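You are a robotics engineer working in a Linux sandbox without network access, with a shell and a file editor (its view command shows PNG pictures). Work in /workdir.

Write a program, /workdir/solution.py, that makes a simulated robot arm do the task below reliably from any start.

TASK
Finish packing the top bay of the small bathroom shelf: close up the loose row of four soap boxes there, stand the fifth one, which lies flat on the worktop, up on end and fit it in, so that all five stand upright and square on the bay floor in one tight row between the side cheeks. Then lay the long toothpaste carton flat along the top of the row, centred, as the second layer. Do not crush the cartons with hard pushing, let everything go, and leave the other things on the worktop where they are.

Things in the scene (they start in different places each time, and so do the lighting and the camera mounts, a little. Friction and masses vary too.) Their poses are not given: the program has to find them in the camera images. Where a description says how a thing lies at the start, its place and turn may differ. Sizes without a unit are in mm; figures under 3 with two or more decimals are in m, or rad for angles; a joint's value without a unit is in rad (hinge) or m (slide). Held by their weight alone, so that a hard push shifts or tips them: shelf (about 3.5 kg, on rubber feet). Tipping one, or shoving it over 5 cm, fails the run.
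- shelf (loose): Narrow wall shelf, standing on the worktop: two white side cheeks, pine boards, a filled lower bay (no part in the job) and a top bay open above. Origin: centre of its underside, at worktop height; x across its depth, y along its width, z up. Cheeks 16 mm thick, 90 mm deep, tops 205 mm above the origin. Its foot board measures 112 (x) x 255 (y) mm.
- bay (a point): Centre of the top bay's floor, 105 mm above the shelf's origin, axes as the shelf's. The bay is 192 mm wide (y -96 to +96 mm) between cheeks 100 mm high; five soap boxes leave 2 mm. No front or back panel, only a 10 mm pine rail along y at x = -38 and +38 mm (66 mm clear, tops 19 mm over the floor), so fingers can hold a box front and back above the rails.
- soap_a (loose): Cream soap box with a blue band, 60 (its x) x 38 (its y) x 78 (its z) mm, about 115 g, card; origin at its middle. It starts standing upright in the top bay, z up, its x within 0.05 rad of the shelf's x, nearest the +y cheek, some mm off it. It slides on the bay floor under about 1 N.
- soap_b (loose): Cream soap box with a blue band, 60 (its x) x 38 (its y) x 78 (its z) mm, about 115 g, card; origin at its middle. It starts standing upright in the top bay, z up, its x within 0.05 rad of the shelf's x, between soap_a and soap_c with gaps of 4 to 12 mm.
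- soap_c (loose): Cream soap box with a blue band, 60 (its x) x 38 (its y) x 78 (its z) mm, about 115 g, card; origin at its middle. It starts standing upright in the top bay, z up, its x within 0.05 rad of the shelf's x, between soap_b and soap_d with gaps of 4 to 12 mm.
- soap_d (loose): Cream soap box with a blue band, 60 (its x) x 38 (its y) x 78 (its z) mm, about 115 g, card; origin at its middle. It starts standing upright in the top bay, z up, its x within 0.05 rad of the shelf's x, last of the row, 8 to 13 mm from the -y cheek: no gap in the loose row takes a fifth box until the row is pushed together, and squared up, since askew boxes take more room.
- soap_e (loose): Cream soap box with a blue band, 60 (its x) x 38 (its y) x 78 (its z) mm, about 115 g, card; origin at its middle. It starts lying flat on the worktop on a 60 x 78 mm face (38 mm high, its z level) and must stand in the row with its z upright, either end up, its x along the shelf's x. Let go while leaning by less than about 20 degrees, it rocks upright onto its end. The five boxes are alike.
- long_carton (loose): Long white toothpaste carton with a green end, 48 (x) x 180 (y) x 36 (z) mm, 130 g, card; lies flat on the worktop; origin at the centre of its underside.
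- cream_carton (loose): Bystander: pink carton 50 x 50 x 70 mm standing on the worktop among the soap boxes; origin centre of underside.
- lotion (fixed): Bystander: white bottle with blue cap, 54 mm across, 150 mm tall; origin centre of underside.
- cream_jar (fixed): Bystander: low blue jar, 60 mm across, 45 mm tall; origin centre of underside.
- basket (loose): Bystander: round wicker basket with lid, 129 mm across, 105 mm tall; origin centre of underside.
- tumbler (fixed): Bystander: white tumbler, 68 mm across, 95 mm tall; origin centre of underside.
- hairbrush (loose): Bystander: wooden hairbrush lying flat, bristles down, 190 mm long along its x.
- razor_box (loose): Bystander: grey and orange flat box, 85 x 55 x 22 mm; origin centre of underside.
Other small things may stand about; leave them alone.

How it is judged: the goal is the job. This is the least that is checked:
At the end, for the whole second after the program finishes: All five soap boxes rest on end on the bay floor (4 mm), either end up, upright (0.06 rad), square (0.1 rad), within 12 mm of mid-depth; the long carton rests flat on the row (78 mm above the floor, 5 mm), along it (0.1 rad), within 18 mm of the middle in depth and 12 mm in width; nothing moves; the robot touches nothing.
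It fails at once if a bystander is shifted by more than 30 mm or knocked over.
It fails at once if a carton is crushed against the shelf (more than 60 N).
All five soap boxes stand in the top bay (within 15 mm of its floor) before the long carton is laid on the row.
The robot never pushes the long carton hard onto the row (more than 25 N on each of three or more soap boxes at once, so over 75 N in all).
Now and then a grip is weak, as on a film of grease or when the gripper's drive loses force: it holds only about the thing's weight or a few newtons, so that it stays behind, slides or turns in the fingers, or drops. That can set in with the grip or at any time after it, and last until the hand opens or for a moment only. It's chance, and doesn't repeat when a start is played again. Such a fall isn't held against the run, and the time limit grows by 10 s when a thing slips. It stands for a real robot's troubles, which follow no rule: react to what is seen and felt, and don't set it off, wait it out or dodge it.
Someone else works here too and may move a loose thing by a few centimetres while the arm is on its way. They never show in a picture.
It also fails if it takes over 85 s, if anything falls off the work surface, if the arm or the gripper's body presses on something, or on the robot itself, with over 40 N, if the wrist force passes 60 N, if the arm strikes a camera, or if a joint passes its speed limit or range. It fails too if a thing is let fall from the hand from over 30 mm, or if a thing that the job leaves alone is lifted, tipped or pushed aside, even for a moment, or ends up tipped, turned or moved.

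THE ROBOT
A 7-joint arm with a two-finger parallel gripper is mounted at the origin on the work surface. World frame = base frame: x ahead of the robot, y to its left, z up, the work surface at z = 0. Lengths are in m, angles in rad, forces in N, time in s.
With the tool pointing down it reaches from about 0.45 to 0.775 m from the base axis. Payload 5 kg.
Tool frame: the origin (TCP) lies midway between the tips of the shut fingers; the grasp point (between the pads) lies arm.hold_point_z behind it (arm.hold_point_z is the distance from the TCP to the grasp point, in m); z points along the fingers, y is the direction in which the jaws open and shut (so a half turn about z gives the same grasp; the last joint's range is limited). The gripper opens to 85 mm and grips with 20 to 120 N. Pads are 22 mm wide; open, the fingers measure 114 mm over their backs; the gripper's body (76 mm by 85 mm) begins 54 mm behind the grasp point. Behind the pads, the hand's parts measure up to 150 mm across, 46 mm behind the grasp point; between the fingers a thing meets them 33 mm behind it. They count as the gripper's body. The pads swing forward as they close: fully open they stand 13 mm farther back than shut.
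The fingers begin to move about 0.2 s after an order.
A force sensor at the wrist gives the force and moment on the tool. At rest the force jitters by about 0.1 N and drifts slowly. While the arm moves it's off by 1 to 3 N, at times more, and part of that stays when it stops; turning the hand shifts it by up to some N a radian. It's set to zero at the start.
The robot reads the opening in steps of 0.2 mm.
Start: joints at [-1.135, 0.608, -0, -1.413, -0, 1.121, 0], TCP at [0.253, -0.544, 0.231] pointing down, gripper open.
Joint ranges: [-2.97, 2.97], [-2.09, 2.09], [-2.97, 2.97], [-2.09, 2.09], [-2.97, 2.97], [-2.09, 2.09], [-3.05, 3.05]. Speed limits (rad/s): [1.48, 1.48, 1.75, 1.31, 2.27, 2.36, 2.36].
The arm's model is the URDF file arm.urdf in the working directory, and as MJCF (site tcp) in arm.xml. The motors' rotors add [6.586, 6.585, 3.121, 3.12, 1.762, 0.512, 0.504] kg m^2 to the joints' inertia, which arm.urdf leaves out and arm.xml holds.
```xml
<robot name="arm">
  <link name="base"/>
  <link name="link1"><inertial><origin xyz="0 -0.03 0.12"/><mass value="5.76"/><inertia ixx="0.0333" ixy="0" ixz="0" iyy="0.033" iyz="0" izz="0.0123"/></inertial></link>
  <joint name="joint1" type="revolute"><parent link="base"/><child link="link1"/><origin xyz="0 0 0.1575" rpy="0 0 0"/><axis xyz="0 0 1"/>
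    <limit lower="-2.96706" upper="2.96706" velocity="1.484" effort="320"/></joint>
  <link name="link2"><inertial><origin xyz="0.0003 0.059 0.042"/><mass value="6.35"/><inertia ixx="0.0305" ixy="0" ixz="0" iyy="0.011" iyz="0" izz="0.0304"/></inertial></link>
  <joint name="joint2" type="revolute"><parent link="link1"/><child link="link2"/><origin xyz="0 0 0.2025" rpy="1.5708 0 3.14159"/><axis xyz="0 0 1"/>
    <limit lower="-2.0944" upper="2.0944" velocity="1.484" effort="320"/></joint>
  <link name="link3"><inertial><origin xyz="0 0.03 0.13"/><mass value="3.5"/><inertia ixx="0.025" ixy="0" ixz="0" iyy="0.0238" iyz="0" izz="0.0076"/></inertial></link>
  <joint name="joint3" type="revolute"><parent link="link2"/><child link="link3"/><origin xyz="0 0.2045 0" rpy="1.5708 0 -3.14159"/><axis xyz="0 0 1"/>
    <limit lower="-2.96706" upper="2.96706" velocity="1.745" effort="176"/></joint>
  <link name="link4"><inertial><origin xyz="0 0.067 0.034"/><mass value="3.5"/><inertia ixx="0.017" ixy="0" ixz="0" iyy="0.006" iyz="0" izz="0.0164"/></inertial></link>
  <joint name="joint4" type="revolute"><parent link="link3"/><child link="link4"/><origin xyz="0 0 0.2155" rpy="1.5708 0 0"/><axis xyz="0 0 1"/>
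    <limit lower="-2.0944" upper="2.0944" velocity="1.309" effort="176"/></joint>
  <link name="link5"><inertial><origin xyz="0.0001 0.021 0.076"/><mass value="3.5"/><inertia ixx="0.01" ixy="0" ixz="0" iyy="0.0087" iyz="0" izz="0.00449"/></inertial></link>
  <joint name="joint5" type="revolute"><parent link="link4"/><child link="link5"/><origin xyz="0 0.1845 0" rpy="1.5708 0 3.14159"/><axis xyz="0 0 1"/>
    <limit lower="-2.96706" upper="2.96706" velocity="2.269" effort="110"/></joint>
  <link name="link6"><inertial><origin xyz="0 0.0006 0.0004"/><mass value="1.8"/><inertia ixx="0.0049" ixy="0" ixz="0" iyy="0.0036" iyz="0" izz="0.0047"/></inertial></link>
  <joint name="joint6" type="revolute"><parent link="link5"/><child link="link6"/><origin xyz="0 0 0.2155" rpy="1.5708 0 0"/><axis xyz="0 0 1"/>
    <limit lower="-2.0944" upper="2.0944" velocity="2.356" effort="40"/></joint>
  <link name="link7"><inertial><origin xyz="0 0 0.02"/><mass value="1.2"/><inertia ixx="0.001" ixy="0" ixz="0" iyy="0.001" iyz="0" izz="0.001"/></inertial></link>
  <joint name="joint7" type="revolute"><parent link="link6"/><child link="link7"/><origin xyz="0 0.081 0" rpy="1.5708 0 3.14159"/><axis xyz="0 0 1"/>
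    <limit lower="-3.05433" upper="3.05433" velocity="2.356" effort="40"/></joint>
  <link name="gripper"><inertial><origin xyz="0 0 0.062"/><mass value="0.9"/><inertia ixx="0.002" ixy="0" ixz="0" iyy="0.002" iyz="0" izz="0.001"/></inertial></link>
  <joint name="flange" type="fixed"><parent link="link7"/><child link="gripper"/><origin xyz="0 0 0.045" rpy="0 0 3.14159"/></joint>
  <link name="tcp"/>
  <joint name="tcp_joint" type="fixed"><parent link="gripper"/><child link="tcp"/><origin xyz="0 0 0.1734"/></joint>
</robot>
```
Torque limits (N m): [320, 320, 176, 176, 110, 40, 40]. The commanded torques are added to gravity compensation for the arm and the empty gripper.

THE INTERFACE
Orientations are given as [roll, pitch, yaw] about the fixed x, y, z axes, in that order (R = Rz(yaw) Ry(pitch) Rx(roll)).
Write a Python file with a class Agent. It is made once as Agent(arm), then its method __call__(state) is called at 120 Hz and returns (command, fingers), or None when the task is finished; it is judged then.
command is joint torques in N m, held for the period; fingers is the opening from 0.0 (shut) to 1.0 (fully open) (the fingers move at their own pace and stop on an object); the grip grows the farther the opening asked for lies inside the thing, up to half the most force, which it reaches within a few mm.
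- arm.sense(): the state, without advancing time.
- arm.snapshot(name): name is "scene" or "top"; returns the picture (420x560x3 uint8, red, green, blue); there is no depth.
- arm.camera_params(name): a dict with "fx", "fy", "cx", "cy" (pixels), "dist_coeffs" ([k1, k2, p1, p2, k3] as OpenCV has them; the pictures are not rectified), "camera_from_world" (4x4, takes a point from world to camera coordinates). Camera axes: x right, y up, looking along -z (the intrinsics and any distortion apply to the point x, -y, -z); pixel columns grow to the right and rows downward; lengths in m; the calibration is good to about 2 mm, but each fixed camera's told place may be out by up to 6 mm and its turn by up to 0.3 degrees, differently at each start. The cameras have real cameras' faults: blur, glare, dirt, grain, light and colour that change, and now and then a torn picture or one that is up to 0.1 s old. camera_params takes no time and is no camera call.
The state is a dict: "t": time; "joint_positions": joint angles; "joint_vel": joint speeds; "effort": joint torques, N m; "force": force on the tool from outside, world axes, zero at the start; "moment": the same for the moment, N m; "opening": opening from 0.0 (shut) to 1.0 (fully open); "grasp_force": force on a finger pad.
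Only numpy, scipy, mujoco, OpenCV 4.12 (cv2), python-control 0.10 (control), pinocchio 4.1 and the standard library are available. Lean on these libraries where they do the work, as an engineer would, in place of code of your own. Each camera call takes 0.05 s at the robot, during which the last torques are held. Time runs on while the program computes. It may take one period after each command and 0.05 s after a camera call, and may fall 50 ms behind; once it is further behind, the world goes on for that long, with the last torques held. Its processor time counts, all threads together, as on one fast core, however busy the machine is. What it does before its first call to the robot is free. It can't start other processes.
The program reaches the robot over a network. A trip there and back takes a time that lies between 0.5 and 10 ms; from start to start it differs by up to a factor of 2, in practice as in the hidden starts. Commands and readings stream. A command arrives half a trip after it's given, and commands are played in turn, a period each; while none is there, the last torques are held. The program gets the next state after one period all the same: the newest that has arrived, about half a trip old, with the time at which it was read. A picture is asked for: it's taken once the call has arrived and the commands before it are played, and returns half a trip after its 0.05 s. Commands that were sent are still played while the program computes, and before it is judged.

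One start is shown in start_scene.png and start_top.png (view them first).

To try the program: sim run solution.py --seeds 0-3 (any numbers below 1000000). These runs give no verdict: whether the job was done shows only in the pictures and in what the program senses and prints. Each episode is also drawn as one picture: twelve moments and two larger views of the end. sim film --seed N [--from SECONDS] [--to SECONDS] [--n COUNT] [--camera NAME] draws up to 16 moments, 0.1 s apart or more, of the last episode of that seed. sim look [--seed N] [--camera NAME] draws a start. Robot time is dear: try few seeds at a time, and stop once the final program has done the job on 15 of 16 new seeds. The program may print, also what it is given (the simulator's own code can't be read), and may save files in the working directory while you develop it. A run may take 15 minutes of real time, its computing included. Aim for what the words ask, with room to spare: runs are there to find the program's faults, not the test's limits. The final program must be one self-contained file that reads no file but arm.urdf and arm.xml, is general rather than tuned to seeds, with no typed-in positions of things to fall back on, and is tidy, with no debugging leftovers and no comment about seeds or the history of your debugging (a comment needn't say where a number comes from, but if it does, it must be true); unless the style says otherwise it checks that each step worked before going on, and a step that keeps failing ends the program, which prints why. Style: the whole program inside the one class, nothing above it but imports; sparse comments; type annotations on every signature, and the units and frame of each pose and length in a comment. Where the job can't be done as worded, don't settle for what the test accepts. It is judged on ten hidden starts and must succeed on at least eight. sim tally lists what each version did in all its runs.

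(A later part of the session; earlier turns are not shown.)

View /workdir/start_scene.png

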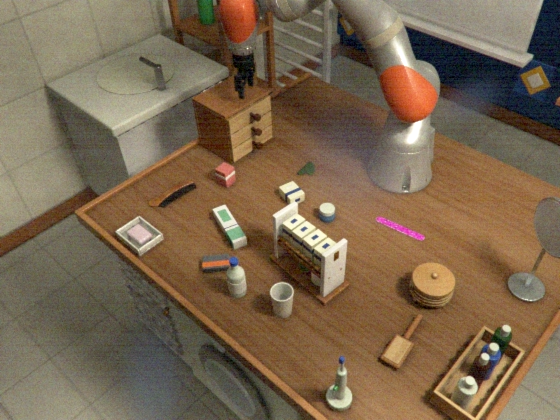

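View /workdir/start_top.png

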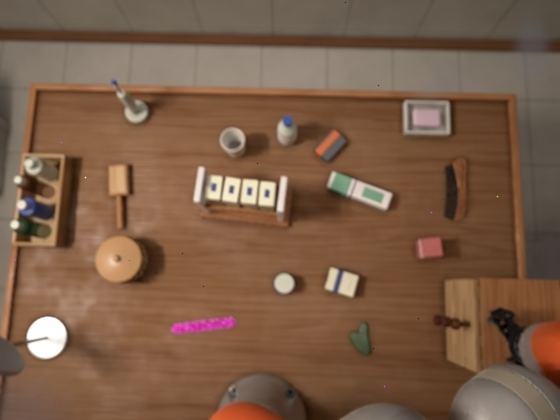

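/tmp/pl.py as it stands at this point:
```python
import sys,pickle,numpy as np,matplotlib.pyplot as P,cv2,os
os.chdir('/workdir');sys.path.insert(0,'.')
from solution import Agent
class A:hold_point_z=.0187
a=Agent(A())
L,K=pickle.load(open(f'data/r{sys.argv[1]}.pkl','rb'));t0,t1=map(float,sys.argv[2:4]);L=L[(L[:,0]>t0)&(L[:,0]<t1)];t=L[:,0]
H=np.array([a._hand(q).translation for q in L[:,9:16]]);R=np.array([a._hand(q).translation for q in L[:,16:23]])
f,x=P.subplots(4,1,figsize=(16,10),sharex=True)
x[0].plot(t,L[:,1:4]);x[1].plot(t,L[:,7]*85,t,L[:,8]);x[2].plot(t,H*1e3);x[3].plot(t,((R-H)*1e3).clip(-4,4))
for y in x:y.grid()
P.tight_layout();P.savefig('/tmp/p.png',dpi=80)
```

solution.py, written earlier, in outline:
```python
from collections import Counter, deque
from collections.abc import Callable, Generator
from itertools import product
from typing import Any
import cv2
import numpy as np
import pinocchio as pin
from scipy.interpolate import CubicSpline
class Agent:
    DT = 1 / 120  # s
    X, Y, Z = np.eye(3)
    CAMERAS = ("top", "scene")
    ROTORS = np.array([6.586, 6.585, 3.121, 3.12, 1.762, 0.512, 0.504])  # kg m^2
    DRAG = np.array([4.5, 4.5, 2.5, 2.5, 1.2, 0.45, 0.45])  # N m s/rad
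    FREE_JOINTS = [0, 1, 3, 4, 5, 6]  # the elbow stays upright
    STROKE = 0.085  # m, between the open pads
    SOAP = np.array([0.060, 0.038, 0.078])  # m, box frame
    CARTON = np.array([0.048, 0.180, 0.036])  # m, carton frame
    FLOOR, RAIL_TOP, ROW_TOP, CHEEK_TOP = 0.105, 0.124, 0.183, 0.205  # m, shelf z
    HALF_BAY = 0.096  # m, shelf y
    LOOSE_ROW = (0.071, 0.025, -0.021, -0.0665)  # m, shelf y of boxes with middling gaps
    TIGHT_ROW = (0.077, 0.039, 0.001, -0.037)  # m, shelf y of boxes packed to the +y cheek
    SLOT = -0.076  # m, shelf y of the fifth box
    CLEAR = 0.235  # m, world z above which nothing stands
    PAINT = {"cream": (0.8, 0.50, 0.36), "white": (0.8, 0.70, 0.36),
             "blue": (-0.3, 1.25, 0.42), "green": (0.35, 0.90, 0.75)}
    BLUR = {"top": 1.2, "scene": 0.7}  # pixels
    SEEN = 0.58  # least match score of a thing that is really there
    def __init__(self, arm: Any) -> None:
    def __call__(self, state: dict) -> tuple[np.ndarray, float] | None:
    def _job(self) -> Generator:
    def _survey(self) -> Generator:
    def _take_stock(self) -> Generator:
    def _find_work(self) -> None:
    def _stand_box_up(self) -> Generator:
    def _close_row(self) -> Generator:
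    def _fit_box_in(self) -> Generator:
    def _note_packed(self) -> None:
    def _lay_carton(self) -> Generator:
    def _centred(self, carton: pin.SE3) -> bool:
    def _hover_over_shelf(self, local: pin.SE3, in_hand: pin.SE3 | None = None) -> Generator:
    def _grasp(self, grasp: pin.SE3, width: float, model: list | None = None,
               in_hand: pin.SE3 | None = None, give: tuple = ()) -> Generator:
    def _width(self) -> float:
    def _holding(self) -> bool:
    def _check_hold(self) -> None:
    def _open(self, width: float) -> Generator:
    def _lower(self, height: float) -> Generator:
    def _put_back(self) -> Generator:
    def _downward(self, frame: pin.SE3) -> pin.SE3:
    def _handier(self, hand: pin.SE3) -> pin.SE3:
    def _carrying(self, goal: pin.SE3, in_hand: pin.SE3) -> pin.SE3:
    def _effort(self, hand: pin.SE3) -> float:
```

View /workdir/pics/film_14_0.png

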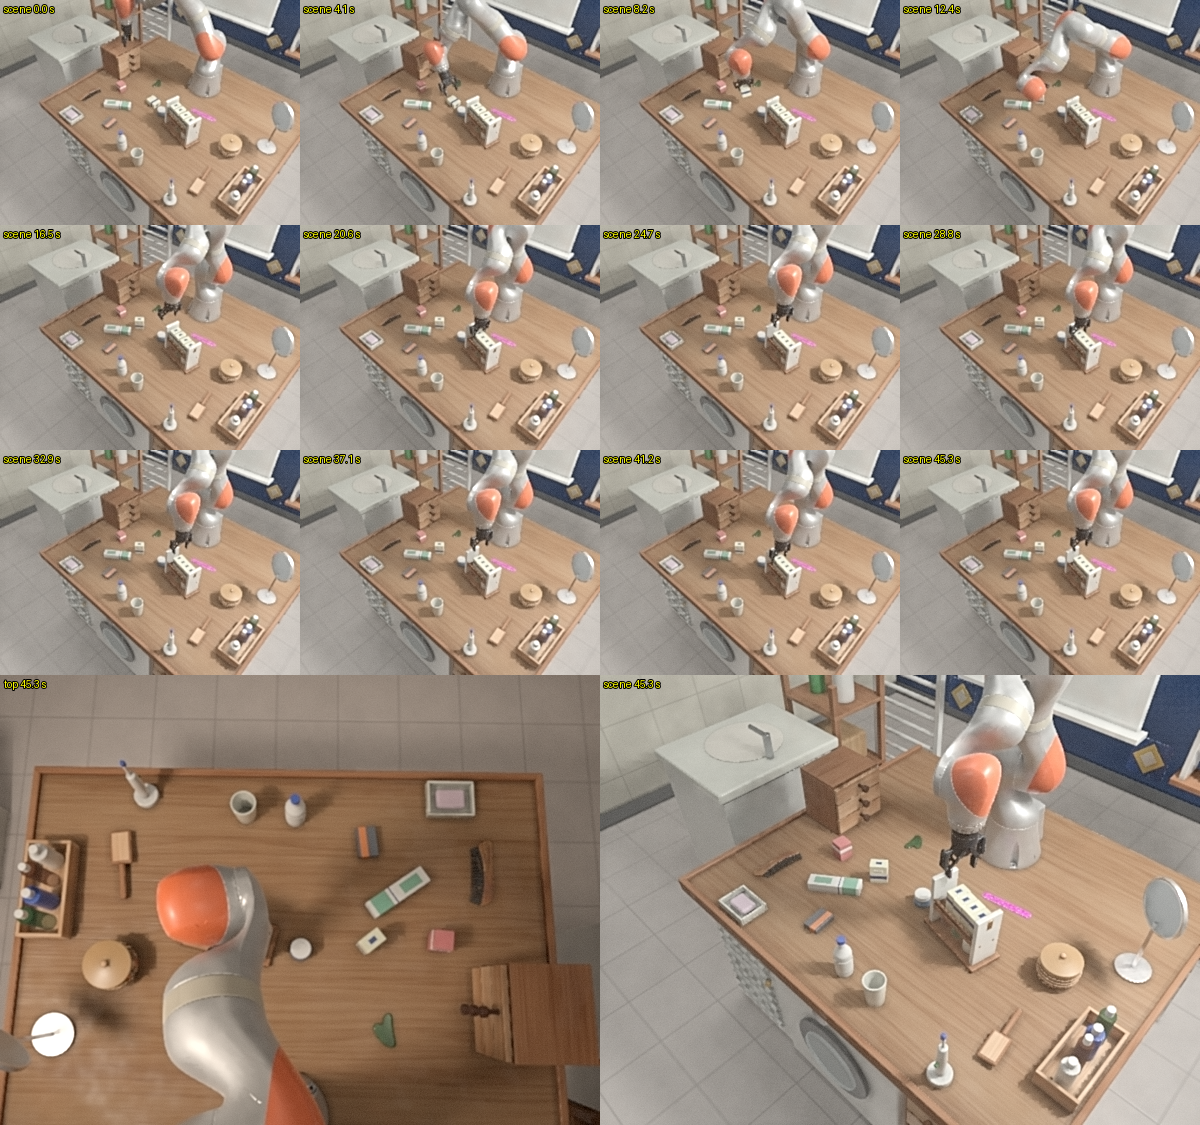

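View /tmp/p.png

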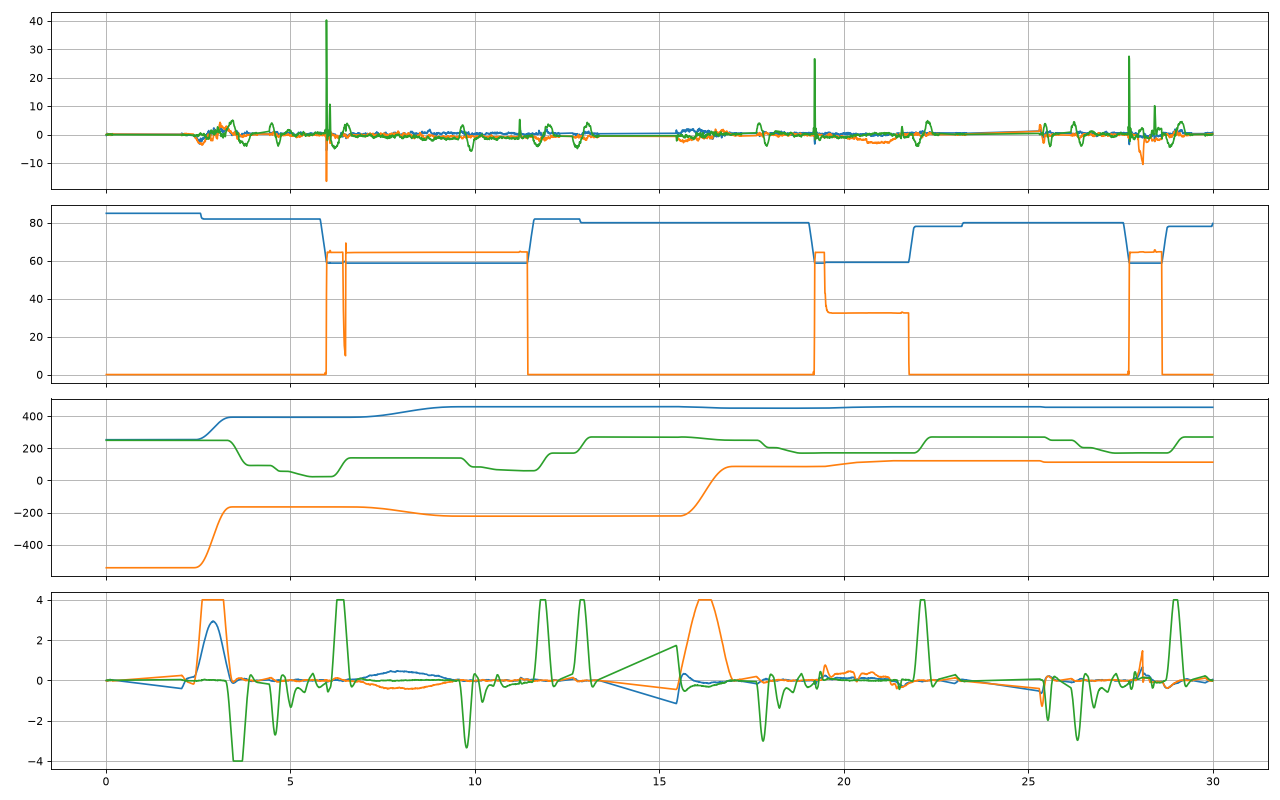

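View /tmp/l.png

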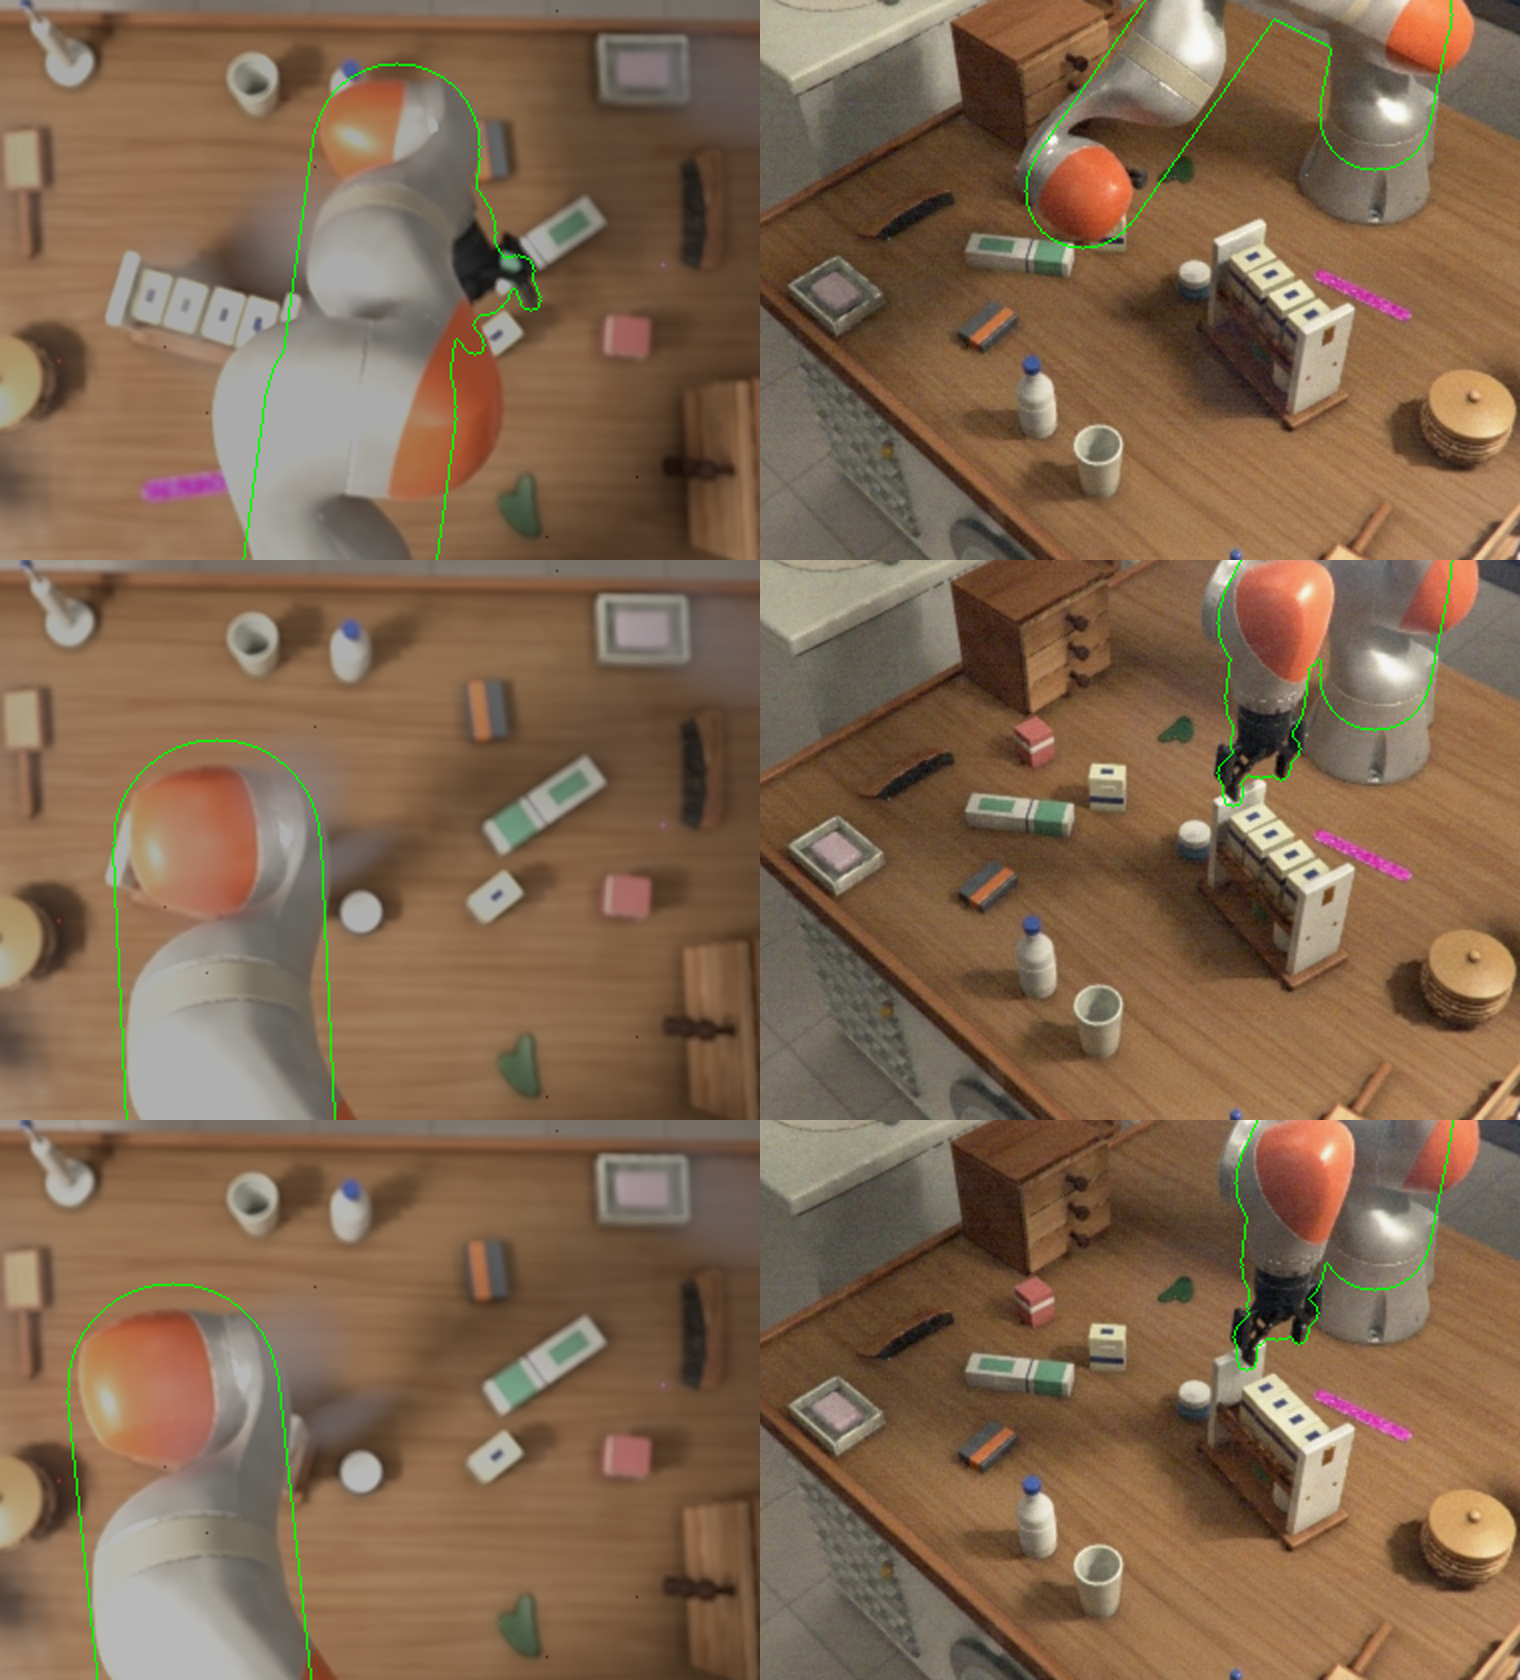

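```bash
cd /workdir; cat > /tmp/rf.py <<'E'
import sys,pickle,numpy as np,cv2,os,pinocchio as pin
os.chdir('/workdir');sys.path.insert(0,'.')
from solution import Agent
class A:hold_point_z=.0187
np.set_printoptions(precision=1,suppress=True,linewidth=200)
def load(id,t):
    a=Agent(A());L,K=pickle.load(open(f'data/r{id}.pkl','rb'))
    i=int(np.argmin([abs(k['t']-t) for k in K[::2]]))*2;a.cams={}
    for n,k in zip(a.CAMERAS,K[i:i+2]):
        c=a.cams[n]=dict(K=k['K'],dist=np.zeros(5),P=k['P'],eye=k['eye'],blur=a.BLUR[n]);a._develop(c,[k['im']]*3,k['q']);c['arm']|=k['arm']
    a.shelf=pin.SE3(K[min(i+2,len(K)-1)]['shelf']);return a
def ortho(a,n,z,parts=()):
    c=a.cams[n];res=.0003;H=c['P']@a.shelf.homogeneous@np.array([[0,-res,.07],[-res,0,.13],[0,0,z],[0,0,1]])
    im=cv2.warpPerspective(c['image'],H,(860,460),flags=cv2.INTER_CUBIC|cv2.WARP_INVERSE_MAP);im=(im*255/im.max()).clip(0,255).astype('u1')[:,:,::-1].copy()
    for f in a._faces(parts,np.linalg.solve(H,c['P']),c['eye']):
        if f[2][2]>.5:cv2.polylines(im,[(f[0]*16).astype('i')],True,(0,0,255),1,cv2.LINE_AA,4)
    return im
if __name__=='__main__':
  ims=[]
  for t in map(float,sys.argv[3:]):
    a=load(sys.argv[1],t);row=np.array(a.LOOSE_ROW if t<float(sys.argv[2]) else a.TIGHT_ROW)
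    def build(p):
        S=a.shelf*a._pose(p[0],p[1],0,p[2]);return a._shelf_parts(S,[])+[(a.soap_model,S*a._pose(p[3+3*i],row[i]+p[4+3*i],.144,p[5+3*i])) for i in range(4)]
    for c in a.CAMERAS:
        p=a._fit(build,[.0015,.0015,.015]+[.0015,.0015,.04]*4,(c,),False)
        print(t,c,p[:3]*1e3,'x',p[3::3]*1e3,'y',(row+p[4::3])*1e3,'yaw',p[5::3]*1e3)
    ims.append(np.hstack([ortho(a,'scene',.183),ortho(a,'scene',.183,build(p))]))
  cv2.imwrite('/tmp/l.png',np.vstack(ims))
E
python /tmp/rf.py 56039505 20 0 12.3 17.2 22.6 43.6;  python /tmp/pl.py 56039505 18.5 29
```

View /tmp/l.png

```text
0.0 top [ 1.5 -0.1 -4.8] x [0.9 0.3 0.5 1. ] y [ 71.1  27.2 -22.7 -66. ] yaw [ -0.9 -50.6 -47.6   4.7]
0.0 scene [-1.8 -0.9  5.3] x [-0.2 -0.9 -0.4 -0.5] y [ 70.9  25.2 -24.2 -68.3] yaw [ 18.6 -35.4 -37.2  -4.5]
12.3 top [ -1.3  -0.2 -26.5] x [0.8 0.6 2.2 1.1] y [ 71.   27.1 -22.1 -66.3] yaw [ 11.1 -30.  -14.2  31.1]
12.3 scene [ 0.1 -0.1  0.5] x [-0.2 -0.8 -0.2 -0.5] y [ 71.1  25.2 -23.9 -68.2] yaw [ 18.2 -29.6 -16.5   7.5]
17.2 top [ 1.2 -2.8 16.8] x [0. 0. 0. 0.] y [ 71.   25.  -21.  -66.5] yaw [0. 0. 0. 0.]
17.2 scene [ 0. -0. -0.] x [-0.  -0.6 -0.  -0.1] y [ 71.3  25.  -24.2 -68.1] yaw [ 16.5 -35.5 -24.    0.8]
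22.6 top [-4.4 -5.6 60.8] x [0. 0. 0. 0.] y [ 77.  39.   1. -37.] yaw [0. 0. 0. 0.]
22.6 scene [0.6 0.1 5.3] x [-0.4 -0.6  0.1 -1.5] y [ 73.7  35.3  -2.2 -40.6] yaw [ 79.8  12.   12.1 -21.2]
43.6 top [-10.4  -7.7  54.3] x [0. 0. 0. 0.] y [ 77.  39.   1. -37.] yaw [0. 0. 0. 0.]
43.6 scene [ 1.2  0.  10.4] x [-0.3 -0.8 -0.3 -3.4] y [ 74.6  35.7  -1.8 -40. ] yaw [ 36.3  13.2  -4.4 -33.9]
```

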